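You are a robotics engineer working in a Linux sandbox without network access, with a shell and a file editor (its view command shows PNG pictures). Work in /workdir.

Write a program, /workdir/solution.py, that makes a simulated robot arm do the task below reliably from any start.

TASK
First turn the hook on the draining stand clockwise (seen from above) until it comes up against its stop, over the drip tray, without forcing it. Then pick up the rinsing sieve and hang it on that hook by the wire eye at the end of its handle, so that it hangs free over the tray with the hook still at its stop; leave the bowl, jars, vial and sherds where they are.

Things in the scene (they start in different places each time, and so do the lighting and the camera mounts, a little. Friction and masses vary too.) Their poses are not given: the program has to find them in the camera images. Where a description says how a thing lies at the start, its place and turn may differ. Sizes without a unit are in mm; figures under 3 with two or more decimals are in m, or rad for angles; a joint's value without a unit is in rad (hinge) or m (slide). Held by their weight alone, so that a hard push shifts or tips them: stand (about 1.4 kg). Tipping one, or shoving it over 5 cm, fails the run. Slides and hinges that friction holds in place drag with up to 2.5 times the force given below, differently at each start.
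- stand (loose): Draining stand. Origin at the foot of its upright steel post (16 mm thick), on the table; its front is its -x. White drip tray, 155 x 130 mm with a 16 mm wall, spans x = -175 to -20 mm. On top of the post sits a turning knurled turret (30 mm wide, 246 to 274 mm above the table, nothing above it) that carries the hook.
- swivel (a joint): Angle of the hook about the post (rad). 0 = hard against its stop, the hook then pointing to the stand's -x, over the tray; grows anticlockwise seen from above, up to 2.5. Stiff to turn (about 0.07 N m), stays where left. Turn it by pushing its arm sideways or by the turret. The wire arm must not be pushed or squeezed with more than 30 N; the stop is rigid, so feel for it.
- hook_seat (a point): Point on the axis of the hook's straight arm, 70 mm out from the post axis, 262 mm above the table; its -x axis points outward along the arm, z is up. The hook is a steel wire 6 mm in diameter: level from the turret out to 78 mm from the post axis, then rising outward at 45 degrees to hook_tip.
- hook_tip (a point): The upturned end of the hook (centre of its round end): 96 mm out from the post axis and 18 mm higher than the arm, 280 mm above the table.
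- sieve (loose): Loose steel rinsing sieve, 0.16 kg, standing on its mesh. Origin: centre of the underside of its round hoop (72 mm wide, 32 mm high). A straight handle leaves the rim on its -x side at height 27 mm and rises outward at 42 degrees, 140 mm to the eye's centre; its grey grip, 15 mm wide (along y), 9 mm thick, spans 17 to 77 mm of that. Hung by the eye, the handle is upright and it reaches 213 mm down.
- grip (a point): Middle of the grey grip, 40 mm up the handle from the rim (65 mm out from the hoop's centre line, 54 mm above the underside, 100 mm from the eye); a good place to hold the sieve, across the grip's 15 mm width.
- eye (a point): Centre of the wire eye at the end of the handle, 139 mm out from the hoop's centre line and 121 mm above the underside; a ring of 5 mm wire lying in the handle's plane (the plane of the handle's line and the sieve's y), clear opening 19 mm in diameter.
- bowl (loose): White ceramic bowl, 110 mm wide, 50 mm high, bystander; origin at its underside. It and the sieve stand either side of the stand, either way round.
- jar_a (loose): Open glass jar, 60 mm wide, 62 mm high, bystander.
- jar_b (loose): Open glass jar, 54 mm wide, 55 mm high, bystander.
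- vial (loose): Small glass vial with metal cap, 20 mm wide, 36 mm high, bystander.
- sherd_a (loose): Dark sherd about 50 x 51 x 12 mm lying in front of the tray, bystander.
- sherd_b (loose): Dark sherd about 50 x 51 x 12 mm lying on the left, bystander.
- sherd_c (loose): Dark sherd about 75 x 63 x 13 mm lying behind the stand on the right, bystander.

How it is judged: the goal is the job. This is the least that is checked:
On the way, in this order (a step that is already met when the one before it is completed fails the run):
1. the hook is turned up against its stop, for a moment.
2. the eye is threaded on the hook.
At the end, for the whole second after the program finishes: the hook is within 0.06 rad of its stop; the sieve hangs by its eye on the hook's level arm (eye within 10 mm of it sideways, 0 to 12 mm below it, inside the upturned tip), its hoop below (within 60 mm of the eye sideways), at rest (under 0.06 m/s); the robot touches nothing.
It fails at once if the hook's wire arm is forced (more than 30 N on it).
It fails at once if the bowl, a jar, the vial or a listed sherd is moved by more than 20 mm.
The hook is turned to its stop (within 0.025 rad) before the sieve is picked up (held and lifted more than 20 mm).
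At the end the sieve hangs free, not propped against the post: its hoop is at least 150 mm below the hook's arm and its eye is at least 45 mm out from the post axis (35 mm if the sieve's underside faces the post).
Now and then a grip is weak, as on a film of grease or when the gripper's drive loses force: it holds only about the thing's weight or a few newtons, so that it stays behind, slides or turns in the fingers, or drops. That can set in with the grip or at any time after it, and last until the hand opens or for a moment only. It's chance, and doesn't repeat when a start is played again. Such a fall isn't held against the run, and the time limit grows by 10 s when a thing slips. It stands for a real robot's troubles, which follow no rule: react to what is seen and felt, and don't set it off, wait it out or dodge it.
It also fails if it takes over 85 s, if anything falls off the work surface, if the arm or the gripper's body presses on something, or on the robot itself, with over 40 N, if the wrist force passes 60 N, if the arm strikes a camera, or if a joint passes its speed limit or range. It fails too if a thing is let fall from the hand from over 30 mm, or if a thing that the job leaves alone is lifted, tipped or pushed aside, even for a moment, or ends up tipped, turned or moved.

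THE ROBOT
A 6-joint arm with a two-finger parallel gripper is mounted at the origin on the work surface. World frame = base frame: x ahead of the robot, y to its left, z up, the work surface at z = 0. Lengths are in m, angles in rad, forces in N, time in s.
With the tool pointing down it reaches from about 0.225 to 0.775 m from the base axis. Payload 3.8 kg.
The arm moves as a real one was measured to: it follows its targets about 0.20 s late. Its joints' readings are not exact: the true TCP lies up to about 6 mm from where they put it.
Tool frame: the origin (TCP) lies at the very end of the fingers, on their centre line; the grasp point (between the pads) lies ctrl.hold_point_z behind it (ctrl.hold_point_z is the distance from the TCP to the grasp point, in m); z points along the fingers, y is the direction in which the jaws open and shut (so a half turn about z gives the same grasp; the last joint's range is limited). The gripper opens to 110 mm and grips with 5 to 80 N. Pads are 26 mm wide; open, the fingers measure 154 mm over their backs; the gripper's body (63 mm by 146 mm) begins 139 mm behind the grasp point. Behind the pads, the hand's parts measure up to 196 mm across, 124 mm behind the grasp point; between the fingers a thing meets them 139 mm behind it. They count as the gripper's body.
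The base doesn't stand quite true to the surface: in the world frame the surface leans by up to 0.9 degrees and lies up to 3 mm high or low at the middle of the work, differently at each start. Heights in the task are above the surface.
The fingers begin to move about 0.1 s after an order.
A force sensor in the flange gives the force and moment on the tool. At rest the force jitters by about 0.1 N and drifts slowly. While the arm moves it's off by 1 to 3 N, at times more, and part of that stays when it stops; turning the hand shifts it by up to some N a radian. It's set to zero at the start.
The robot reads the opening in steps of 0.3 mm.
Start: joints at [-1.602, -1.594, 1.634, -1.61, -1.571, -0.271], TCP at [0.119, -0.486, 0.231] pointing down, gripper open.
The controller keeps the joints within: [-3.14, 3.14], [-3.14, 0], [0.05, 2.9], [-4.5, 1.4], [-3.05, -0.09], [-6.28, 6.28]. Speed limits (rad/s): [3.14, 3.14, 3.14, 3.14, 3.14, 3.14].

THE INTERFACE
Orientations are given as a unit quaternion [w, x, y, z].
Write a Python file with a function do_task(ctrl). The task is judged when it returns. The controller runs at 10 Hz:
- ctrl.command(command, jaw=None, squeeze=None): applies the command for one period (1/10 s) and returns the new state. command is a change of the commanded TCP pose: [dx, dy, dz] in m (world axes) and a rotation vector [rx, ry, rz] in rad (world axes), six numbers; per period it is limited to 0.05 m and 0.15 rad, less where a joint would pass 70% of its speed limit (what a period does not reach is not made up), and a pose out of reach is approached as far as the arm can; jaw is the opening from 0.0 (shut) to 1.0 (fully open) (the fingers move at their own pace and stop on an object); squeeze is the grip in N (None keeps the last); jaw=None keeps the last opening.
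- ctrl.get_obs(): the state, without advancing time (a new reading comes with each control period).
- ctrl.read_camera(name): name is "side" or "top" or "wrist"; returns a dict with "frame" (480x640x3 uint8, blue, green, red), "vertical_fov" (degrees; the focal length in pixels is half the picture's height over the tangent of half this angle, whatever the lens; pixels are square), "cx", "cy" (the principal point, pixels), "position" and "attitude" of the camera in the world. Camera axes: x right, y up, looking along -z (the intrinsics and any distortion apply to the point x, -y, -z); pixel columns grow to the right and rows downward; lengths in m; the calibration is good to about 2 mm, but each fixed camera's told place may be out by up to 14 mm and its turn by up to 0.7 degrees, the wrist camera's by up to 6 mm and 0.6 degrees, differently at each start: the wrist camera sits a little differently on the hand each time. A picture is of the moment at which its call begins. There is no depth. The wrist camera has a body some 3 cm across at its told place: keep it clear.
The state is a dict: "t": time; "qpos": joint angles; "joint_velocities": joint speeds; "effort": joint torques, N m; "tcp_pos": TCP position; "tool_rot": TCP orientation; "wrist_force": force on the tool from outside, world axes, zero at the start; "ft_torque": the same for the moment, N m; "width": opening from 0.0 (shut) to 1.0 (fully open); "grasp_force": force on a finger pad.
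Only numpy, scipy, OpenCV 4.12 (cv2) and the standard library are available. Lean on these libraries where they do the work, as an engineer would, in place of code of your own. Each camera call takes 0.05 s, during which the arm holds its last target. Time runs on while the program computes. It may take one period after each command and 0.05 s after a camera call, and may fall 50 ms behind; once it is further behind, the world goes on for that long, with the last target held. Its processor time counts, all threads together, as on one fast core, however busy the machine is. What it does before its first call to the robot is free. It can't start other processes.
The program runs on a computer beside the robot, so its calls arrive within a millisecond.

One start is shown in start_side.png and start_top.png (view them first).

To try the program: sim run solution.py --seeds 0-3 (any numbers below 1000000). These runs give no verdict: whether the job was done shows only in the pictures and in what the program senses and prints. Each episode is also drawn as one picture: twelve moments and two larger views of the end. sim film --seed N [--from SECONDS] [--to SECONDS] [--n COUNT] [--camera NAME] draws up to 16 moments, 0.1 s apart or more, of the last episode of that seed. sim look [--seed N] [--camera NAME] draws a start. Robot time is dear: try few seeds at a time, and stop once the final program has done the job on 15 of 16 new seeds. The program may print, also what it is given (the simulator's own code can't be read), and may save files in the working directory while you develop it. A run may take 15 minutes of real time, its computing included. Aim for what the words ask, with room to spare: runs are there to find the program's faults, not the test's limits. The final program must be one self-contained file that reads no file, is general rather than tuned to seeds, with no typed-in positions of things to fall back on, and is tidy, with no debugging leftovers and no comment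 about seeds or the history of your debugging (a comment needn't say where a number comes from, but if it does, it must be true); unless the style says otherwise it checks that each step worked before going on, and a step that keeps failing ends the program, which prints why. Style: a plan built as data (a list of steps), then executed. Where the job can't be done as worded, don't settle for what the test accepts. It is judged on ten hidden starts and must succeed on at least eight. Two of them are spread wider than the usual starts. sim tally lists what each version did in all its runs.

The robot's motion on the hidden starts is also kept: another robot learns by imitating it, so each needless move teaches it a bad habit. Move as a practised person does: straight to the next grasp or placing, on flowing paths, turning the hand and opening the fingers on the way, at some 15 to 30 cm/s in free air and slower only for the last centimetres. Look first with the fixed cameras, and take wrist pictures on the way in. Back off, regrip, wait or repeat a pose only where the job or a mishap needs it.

View /workdir/start_side.png

View /workdir/start_top.png

```bash
cd /workdir; ls -la; sim --help; sim run --help; sim look --help; sim film --help; nproc; python3 -c "import scipy, numpy; print(scipy.__version__, numpy.__version__)"
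```

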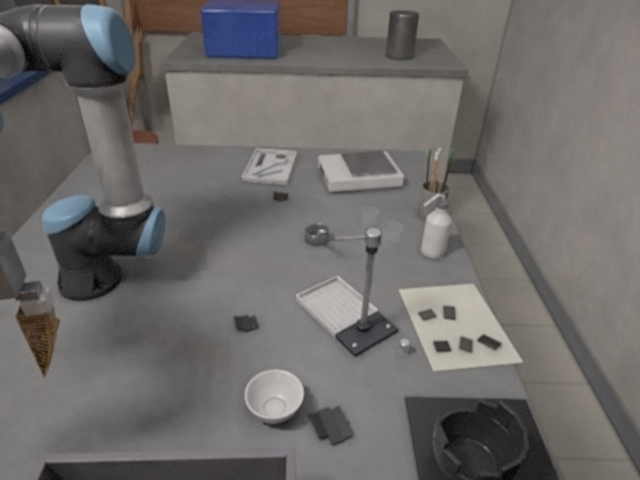

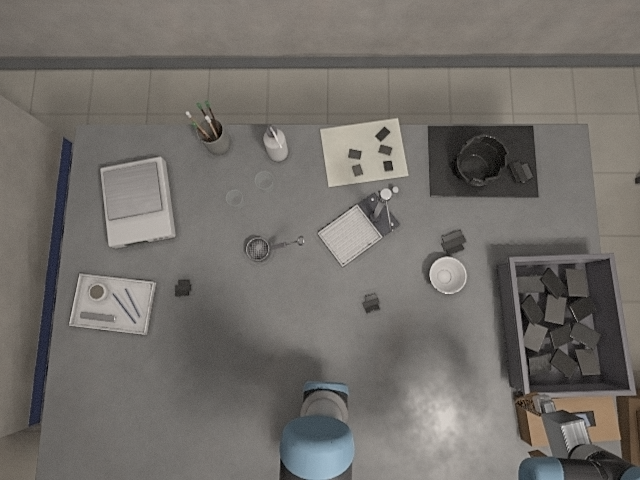

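```text
total 776
drwxr-xr-x  3 agent agent   4096 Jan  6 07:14 .
drwxr-xr-x 23 root  root    4096 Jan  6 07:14 ..
drwxr-xr-x  2 agent agent   4096 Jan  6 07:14 pics
-rw-r--r--  1 agent agent 365712 Jan  1  1970 start_side.png
-rw-r--r--  1 agent agent 410320 Jan  1  1970 start_top.png
usage: sim [-h] {run,look,film,tally} ...

positional arguments:
  {run,look,film,tally}

options:
  -h, --help            show this help message and exit
usage: sim run [-h] [--seeds SEEDS] [--film] program

positional arguments:
  program

options:
  -h, --help     show this help message and exit
  --seeds SEEDS
  --film
usage: sim look [-h] [--seed SEED] [--camera CAMERA]

options:
  -h, --help       show this help message and exit
  --seed SEED
  --camera CAMERA
usage: sim film [-h] [--seed SEED] [--from START] [--to STOP] [--n N]
                [--camera CAMERA]

options:
  -h, --help       show this help message and exit
  --seed SEED
  --from START
  --to STOP
  --n N
  --camera CAMERA
4
1.16.1 2.3.5
```

```bash
cd /workdir; for s in 0 1 2 3 4 5; do sim look --seed $s --camera top; done; sim look --seed 0 --camera wrist; sim look --seed 0; ls pics; sim tally
```

```text
picture: /workdir/pics/look_1.png
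picture: /workdir/pics/look_2.png
picture: /workdir/pics/look_3.png
picture: /workdir/pics/look_4.png
picture: /workdir/pics/look_5.png
picture: /workdir/pics/look_6.png
picture: /workdir/pics/look_7.png
picture: /workdir/pics/look_8.png
look_1.png
look_2.png
look_3.png
look_4.png
look_5.png
look_6.png
look_7.png
look_8.png
no runs yet
```

```bash
cd /workdir; python3 -c "
import cv2,numpy as np
ims=[cv2.imread(f'pics/look_{i}.png') for i in range(1,9)]
print([i.shape for i in ims])
cv2.imwrite('m.png',np.vstack([np.hstack(ims[0:3]),np.hstack(ims[3:6])]))
"
```

View /workdir/m.png

View /workdir/pics/look_7.png

View /workdir/pics/look_8.png

```text
[(480, 640, 3), (480, 640, 3), (480, 640, 3), (480, 640, 3), (480, 640, 3), (480, 640, 3), (480, 640, 3), (480, 640, 3)]
```

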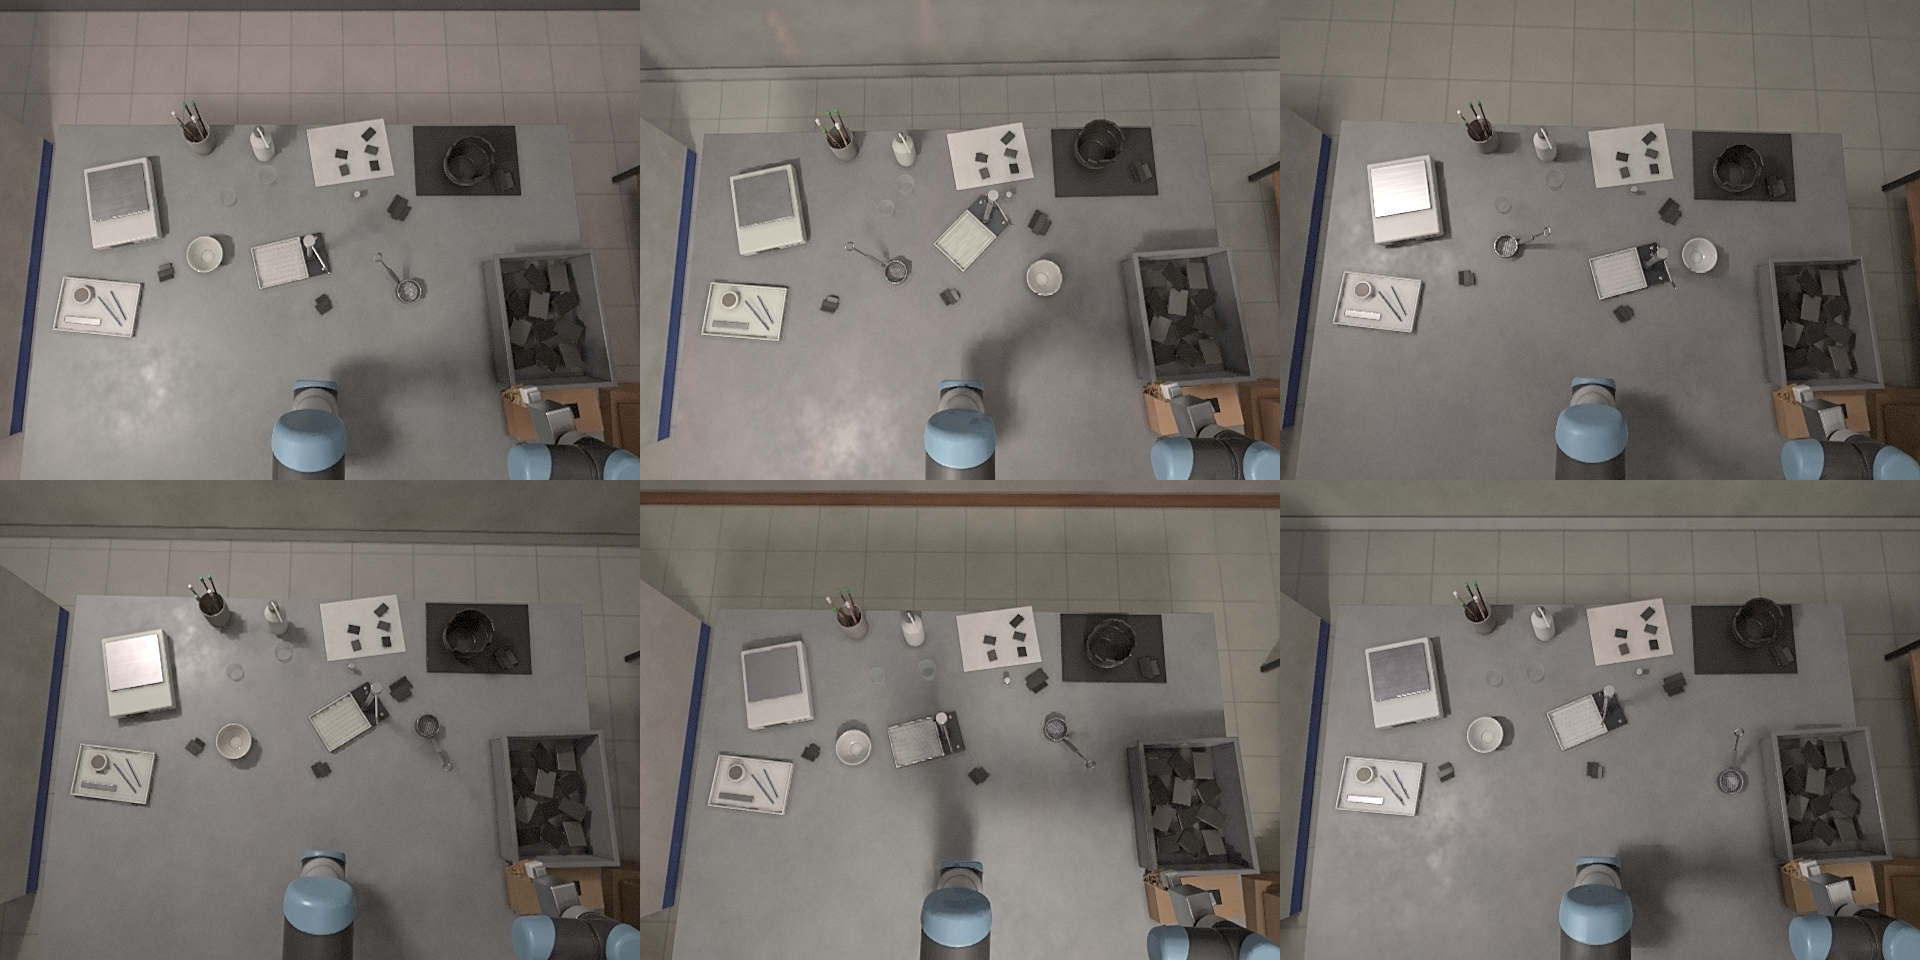

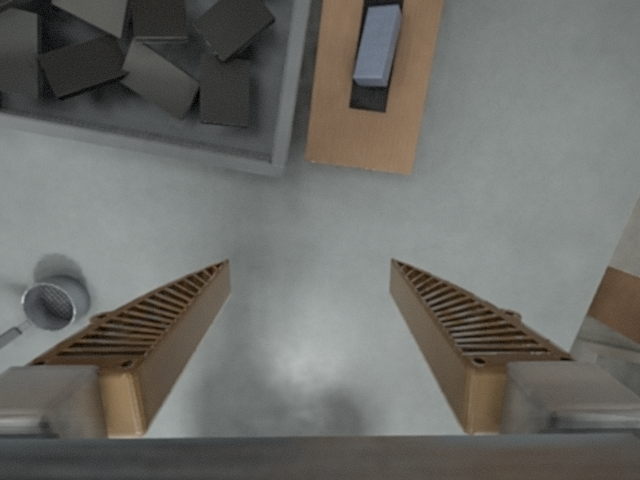

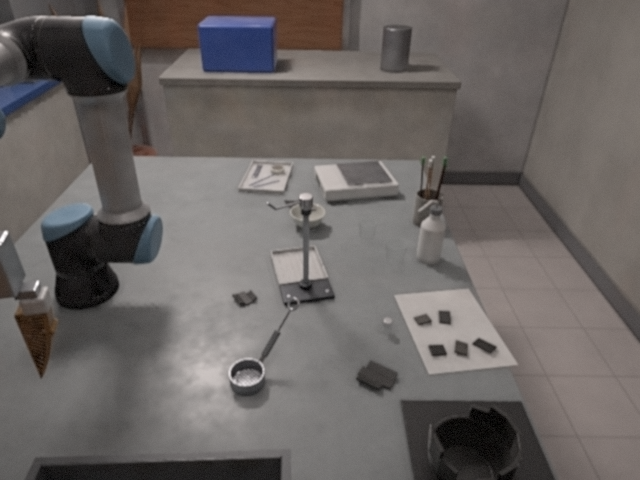

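```bash
cd /workdir; mkdir -p data; cat > grab.py <<'E'
import pickle,time,os,numpy as np
def do_task(ctrl):
    o=ctrl.get_obs()
    d={n:ctrl.read_camera(n) for n in("top","side","wrist")}
    d['top2']=ctrl.read_camera('top')
    d['obs']=o
    n=len([f for f in os.listdir('/workdir/data') if f.startswith('s')])
    pickle.dump(d,open(f'/workdir/data/s{n}_{os.getpid()}.pkl','wb'))
    print(n,os.getpid(),o, ctrl.hold_point_z,[a for a in dir(ctrl) if a[0]!='_'])
    for k in("top","side","wrist"): print(k,{a:b for a,b in d[k].items() if a!='frame'})
E
sim run grab.py --seeds 0-1; ls data
```

```text
seed 0: ran (1.5 s)
  peaks (forces smoothed over 0.04 s; joint_speed as a share of its limit): {'wrist_N': 0.03, 'joint_speed': 0.0}
  printed:
    1 1304 {'t': 0.0, 'qpos': array([-1.6023  , -1.594296,  1.633812, -1.610304, -1.5708  , -0.271308]), 'joint_velocities': array([ 6.52452135e-04, -4.09375092e-04, -1.38458950e-03, -1.06330869e-03,
           -1.33656579e-03, -3.93164028e-05]), 'effort': array([-1.16483226e-01, -2.31852889e+01, -2.45809612e+01, -2.82685812e+00,
            8.86661020e-03,  1.43442921e-03]), 'tcp_pos': array([ 0.1187593 , -0.48568643,  0.23109558]), 'tool_rot': array([-3.94594872e-06,  6.17449368e-01,  7.86610627e-01,  2.26637949e-06]), 'wrist_force': array([0., 0., 0.]), 'ft_torque': array([-7.28673700e-05, -1.02526718e-03,  6.20194777e-04]), 'grasp_force': 0.0, 'width': 1.000289592760181} 0.0189 ['IKError', 'command', 'get_obs', 'hold_point_z', 'read_camera']
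    top {'vertical_fov': 59.90139066310373, 'cx': 314.67141236826063, 'cy': 242.13185675709542, 'position': array([ 0.38267082, -0.00928147,  1.30619563]), 'attitude': array([-0.69973569, -0.06224067,  0.05797451,  0.70932011])}
    side {'vertical_fov': 52.973894689976966, 'cx': 313.5699429371268, 'cy': 234.80532753966847, 'position': array([ 0.57629984, -0.96727497,  0.77842138]), 'attitude': array([8.74167183e-01, 4.85613068e-01, 7.11101072e-04, 3.34333862e-03])}
    wrist {'vertical_fov': 71.06902728525094, 'cx': 318.788777087567, 'cy': 235.70485635237503, 'position': array([ 0.12982645, -0.56304147,  0.45303992]), 'attitude': array([-0.11938127,  0.01476324, -0.11853091,  0.98563715])}
seed 1: ran (1.5 s)
  peaks (forces smoothed over 0.04 s; joint_speed as a share of its limit): {'wrist_N': 0.03, 'joint_speed': 0.0}
  printed:
    0 1305 {'t': 0.0, 'qpos': array([-1.6023  , -1.594296,  1.6338  , -1.610304, -1.5708  , -0.271296]), 'joint_velocities': array([-0.00067842,  0.00038433, -0.00121184, -0.00031545,  0.00149136,
            0.000851  ]), 'effort': array([ 3.23000555e-01, -2.35948693e+01, -2.45441815e+01, -2.80123397e+00,
            4.40272080e-02,  3.25444918e-03]), 'tcp_pos': array([ 0.11875916, -0.48569071,  0.23110148]), 'tool_rot': array([-3.91737525e-07,  6.17454087e-01,  7.86606922e-01, -2.56763696e-06]), 'wrist_force': array([0., 0., 0.]), 'ft_torque': array([0.01188343, 0.00792183, 0.00447781]), 'grasp_force': 0.0, 'width': 1.000289592760181} 0.0189 ['IKError', 'command', 'get_obs', 'hold_point_z', 'read_camera']
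    top {'vertical_fov': 59.90139066310373, 'cx': 314.67141236826063, 'cy': 242.13185675709542, 'position': array([0.37132544, 0.01630136, 1.32066863]), 'attitude': array([-0.69739974, -0.06148181,  0.05664596,  0.71178987])}
    side {'vertical_fov': 52.973894689976966, 'cx': 313.5699429371268, 'cy': 234.80532753966847, 'position': array([ 0.58582223, -0.94658709,  0.7997116 ]), 'attitude': array([ 0.88049407,  0.47358812,  0.01349031, -0.0162018 ])}
    wrist {'vertical_fov': 71.06902728525094, 'cx': 318.788777087567, 'cy': 235.70485635237503, 'position': array([ 0.12982252, -0.56304201,  0.45303962]), 'attitude': array([-0.1193811 ,  0.01476318, -0.118531  ,  0.98563716])}
2 run
s0_1305.pkl
s1_1304.pkl
```

```bash
cd /workdir; rm data/*; cat > grab.py <<'E'
import pickle,os
def do_task(ctrl):
    o=ctrl.get_obs()
    d={n:ctrl.read_camera(n) for n in("top","side","wrist")}
    d['obs']=o
    pickle.dump(d,open(f'/workdir/data/tmp_{os.getpid()}.pkl','wb'))
    print('FILE',f'tmp_{os.getpid()}.pkl')
E
sim run grab.py --seeds 0-23 > out.txt; python3 - <<'E'
import re,os
t=open('/workdir/out.txt').read()
for s,f in re.findall(r'seed (\d+):.*?FILE (\S+)',t,re.S): os.rename('/workdir/data/'+f,f'/workdir/data/s{s}.pkl')
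E
ls data; python3 - <<'E'
import pickle,cv2,numpy as np
T=[];S=[]
for s in range(24):
    d=pickle.load(open(f'/workdir/data/s{s}.pkl','rb'))
    T.append(cv2.resize(d['top']['frame'][150:350,140:500],None,fx=1.35,fy=1.35,interpolation=cv2.INTER_CUBIC))
    S.append(cv2.resize(d['side']['frame'][160:450,170:490],None,fx=1,fy=1,interpolation=cv2.INTER_CUBIC))
cv2.imwrite('/workdir/m.png',np.vstack([np.hstack(T[i:i+4]) for i in range(0,24,4)]))
cv2.imwrite('/workdir/m2.png',np.vstack([np.hstack(S[i:i+6]) for i in range(0,24,6)]))
E
```

View /workdir/m.png

View /workdir/m2.png

```text
s0.pkl
s1.pkl
s10.pkl
s11.pkl
s12.pkl
s13.pkl
s14.pkl
s15.pkl
s16.pkl
s17.pkl
s18.pkl
s19.pkl
s2.pkl
s20.pkl
s21.pkl
s22.pkl
s23.pkl
s3.pkl
s4.pkl
s5.pkl
s6.pkl
s7.pkl
s8.pkl
s9.pkl
```

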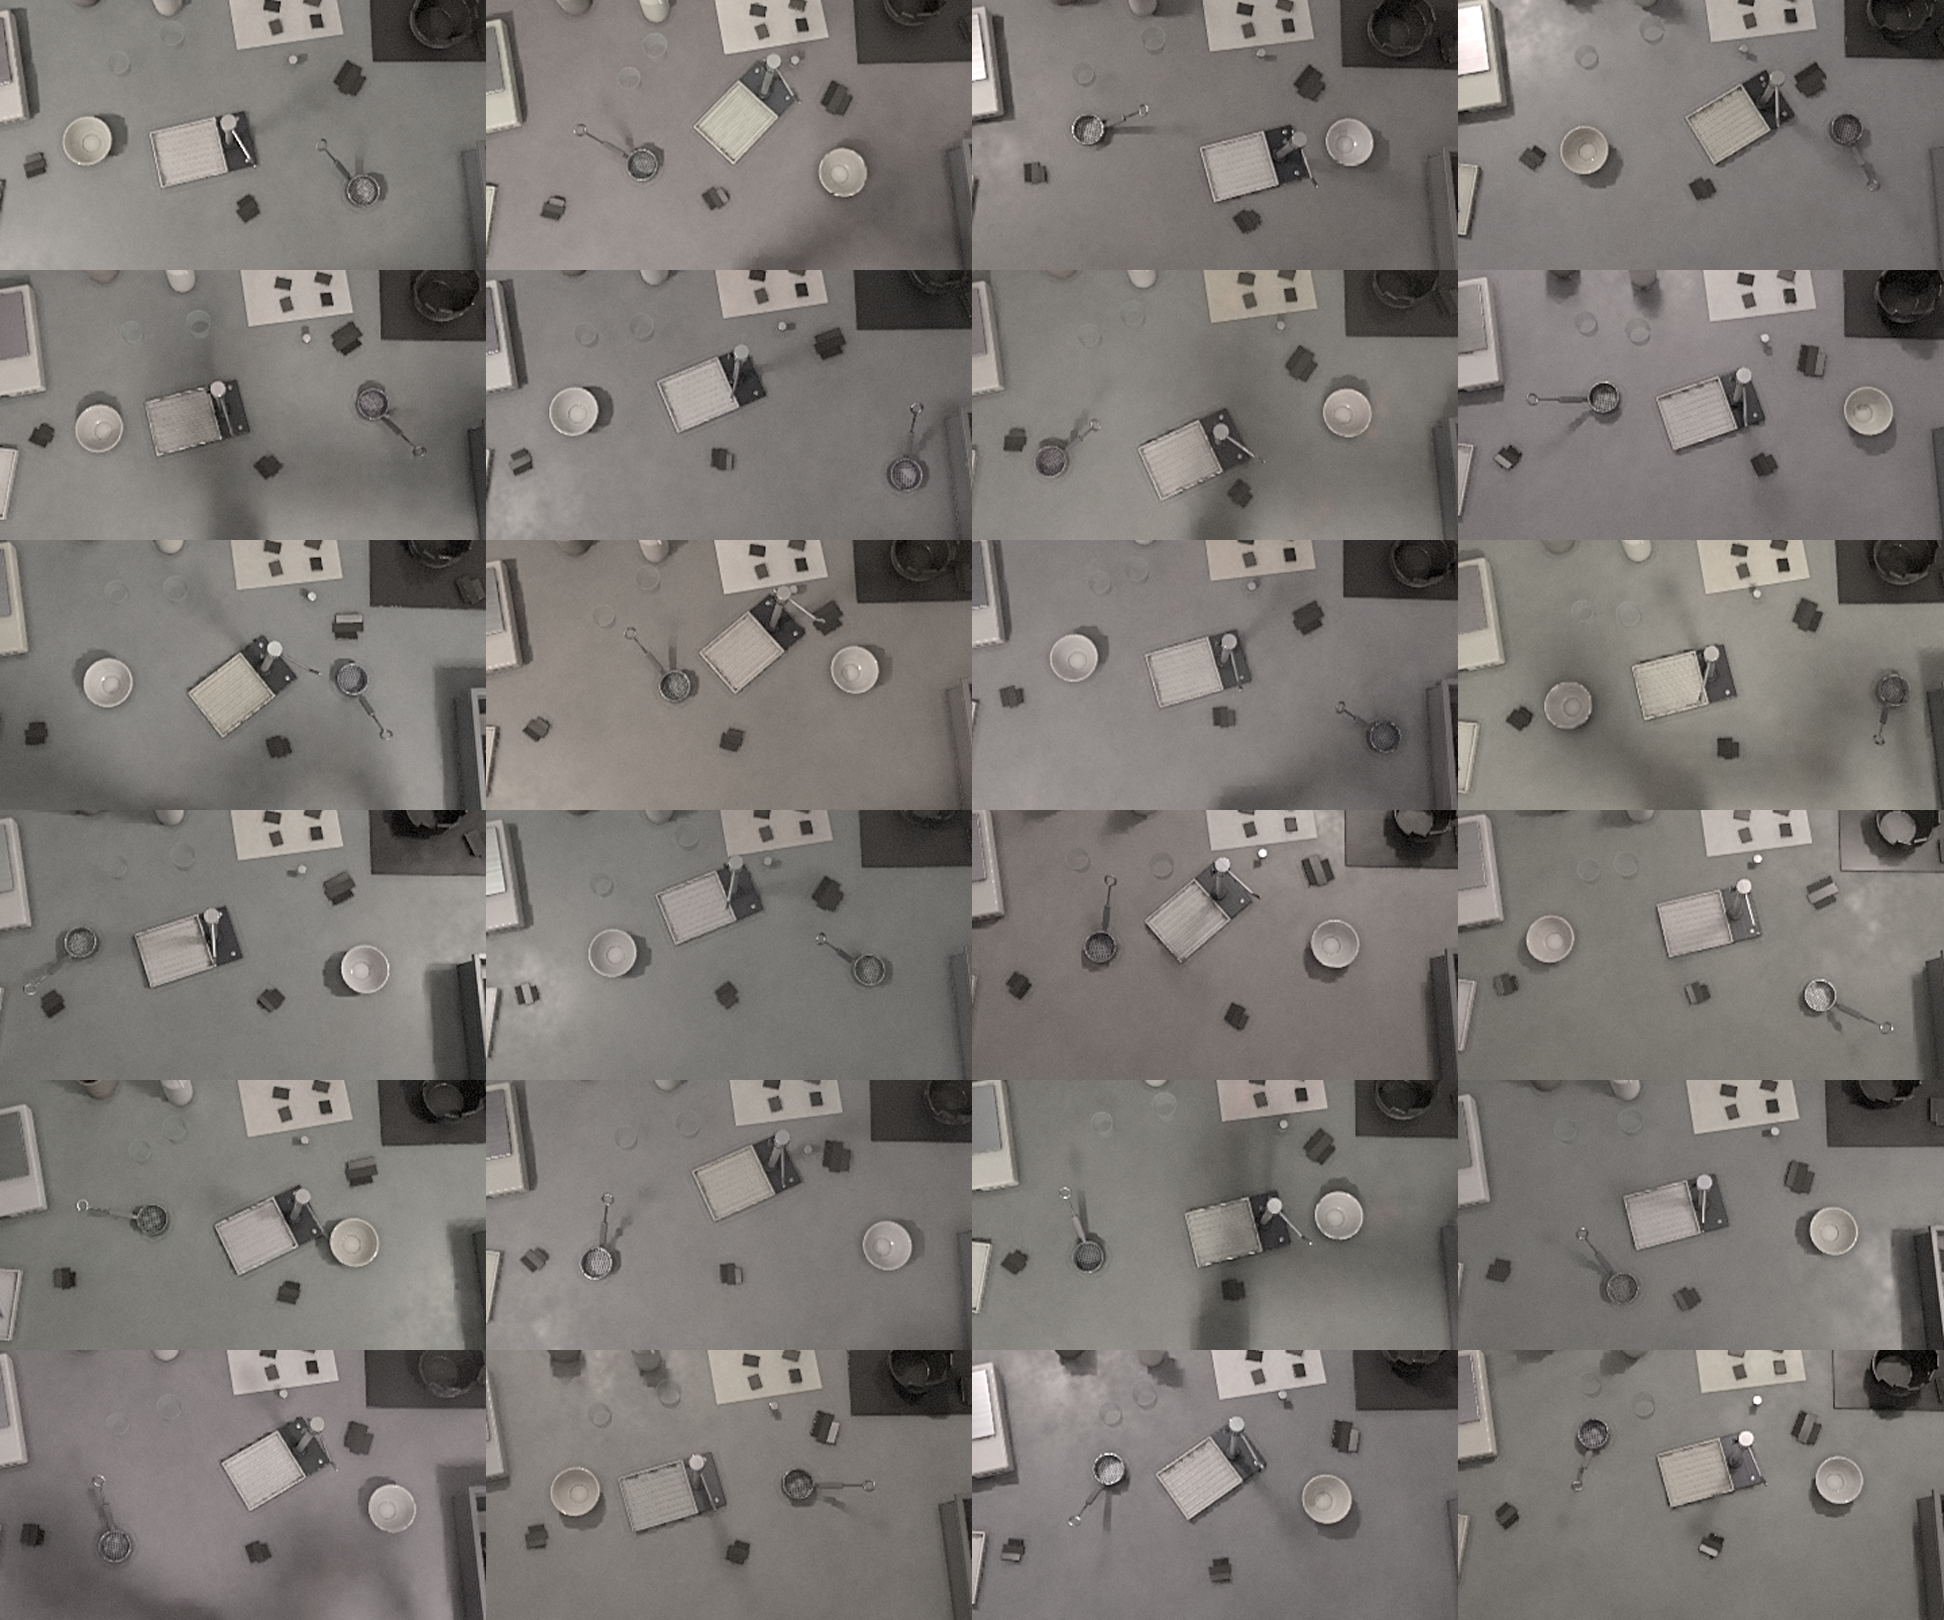

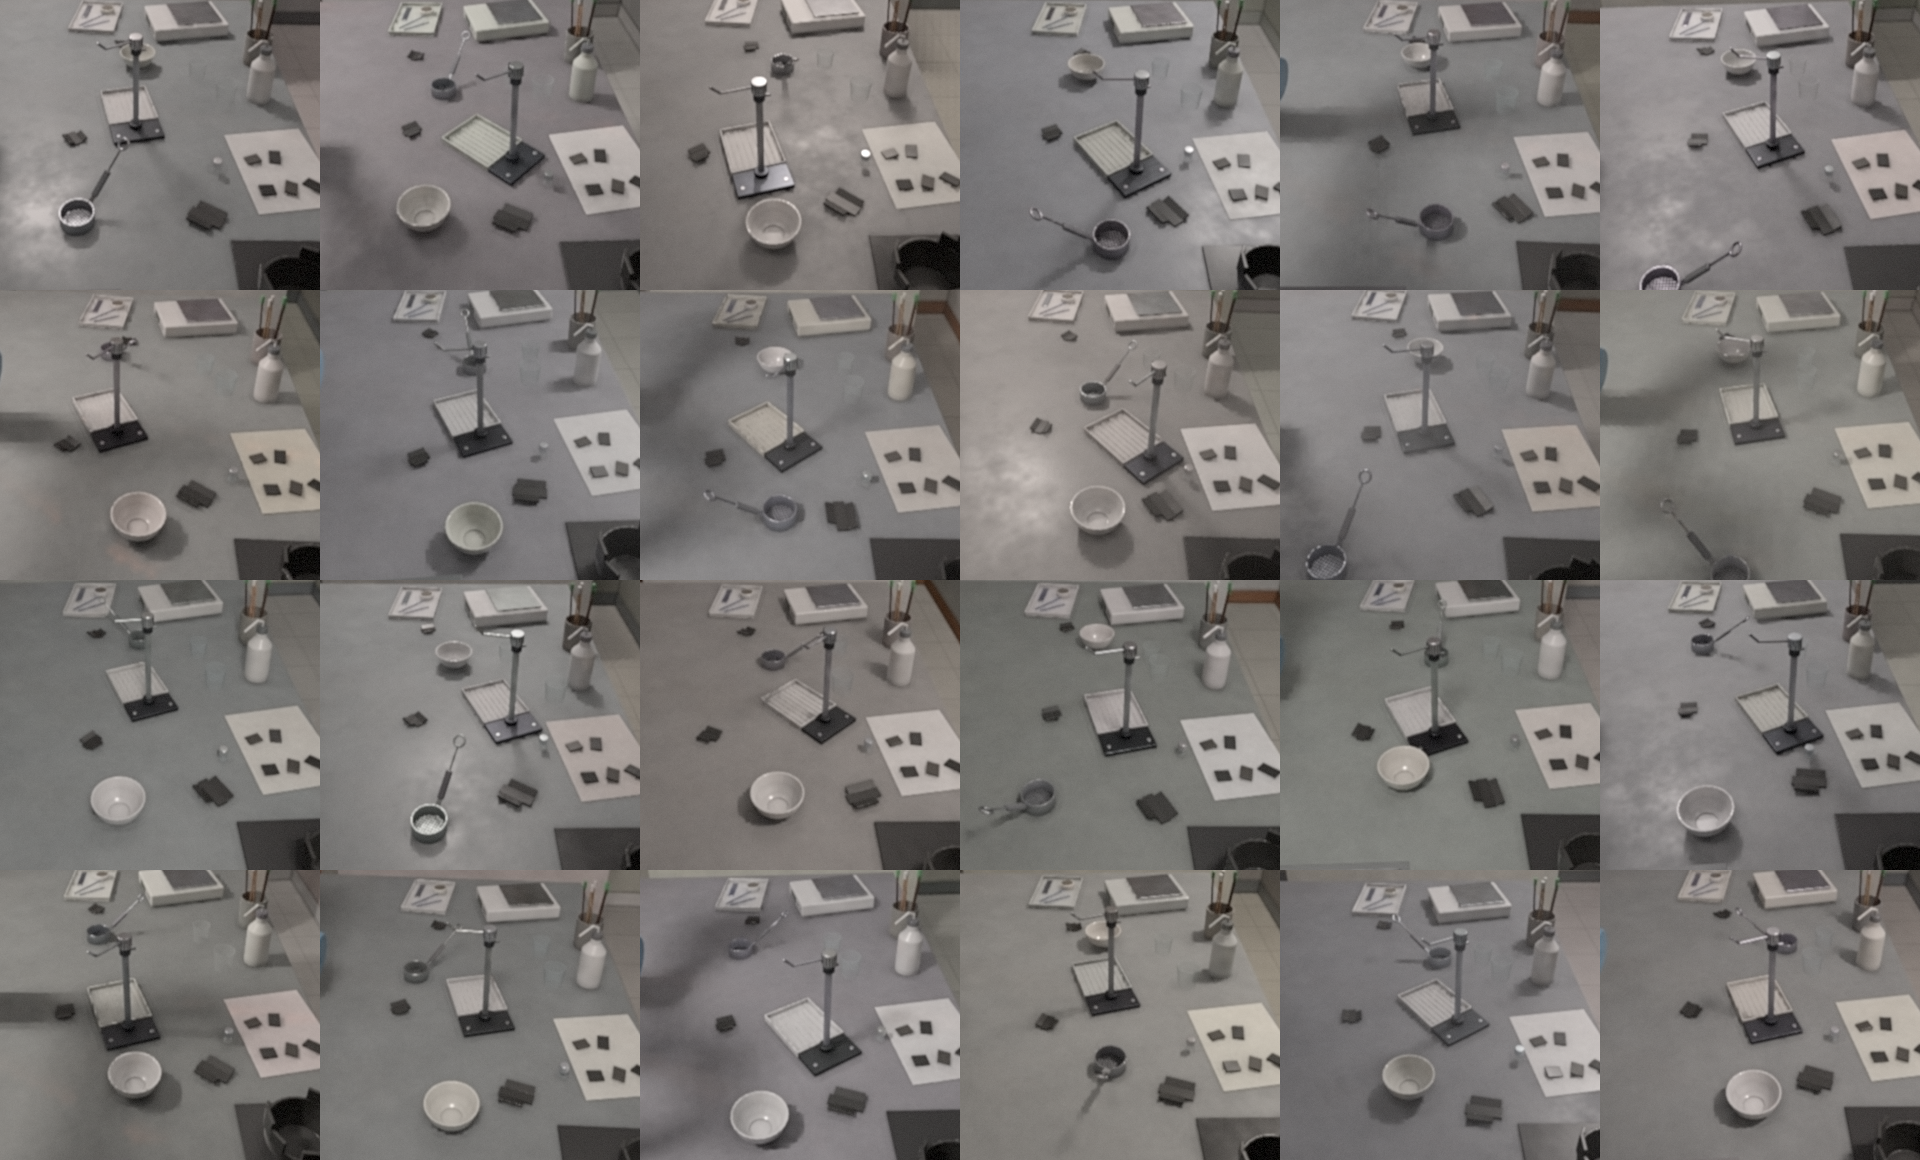

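```bash
cd /workdir; python3 - <<'E'
import pickle,cv2,numpy as np
W=[]
for s in (0,1,2,3):
    d=pickle.load(open(f'/workdir/data/s{s}.pkl','rb'))
    W.append(cv2.resize(d['wrist']['frame'][230:470],None,fx=3,fy=3,interpolation=cv2.INTER_CUBIC))
cv2.imwrite('/workdir/m.png',np.vstack(W[:2]))
fr=np.array([pickle.load(open(f'/workdir/data/s{s}.pkl','rb'))['wrist']['frame'] for s in range(24)])
cv2.imwrite('/workdir/m2.png',np.vstack([np.hstack([f[200:480] for f in fr[i:i+3]]) for i in range(0,15,3)]))
E
```

View /workdir/m.png

View /workdir/m2.png

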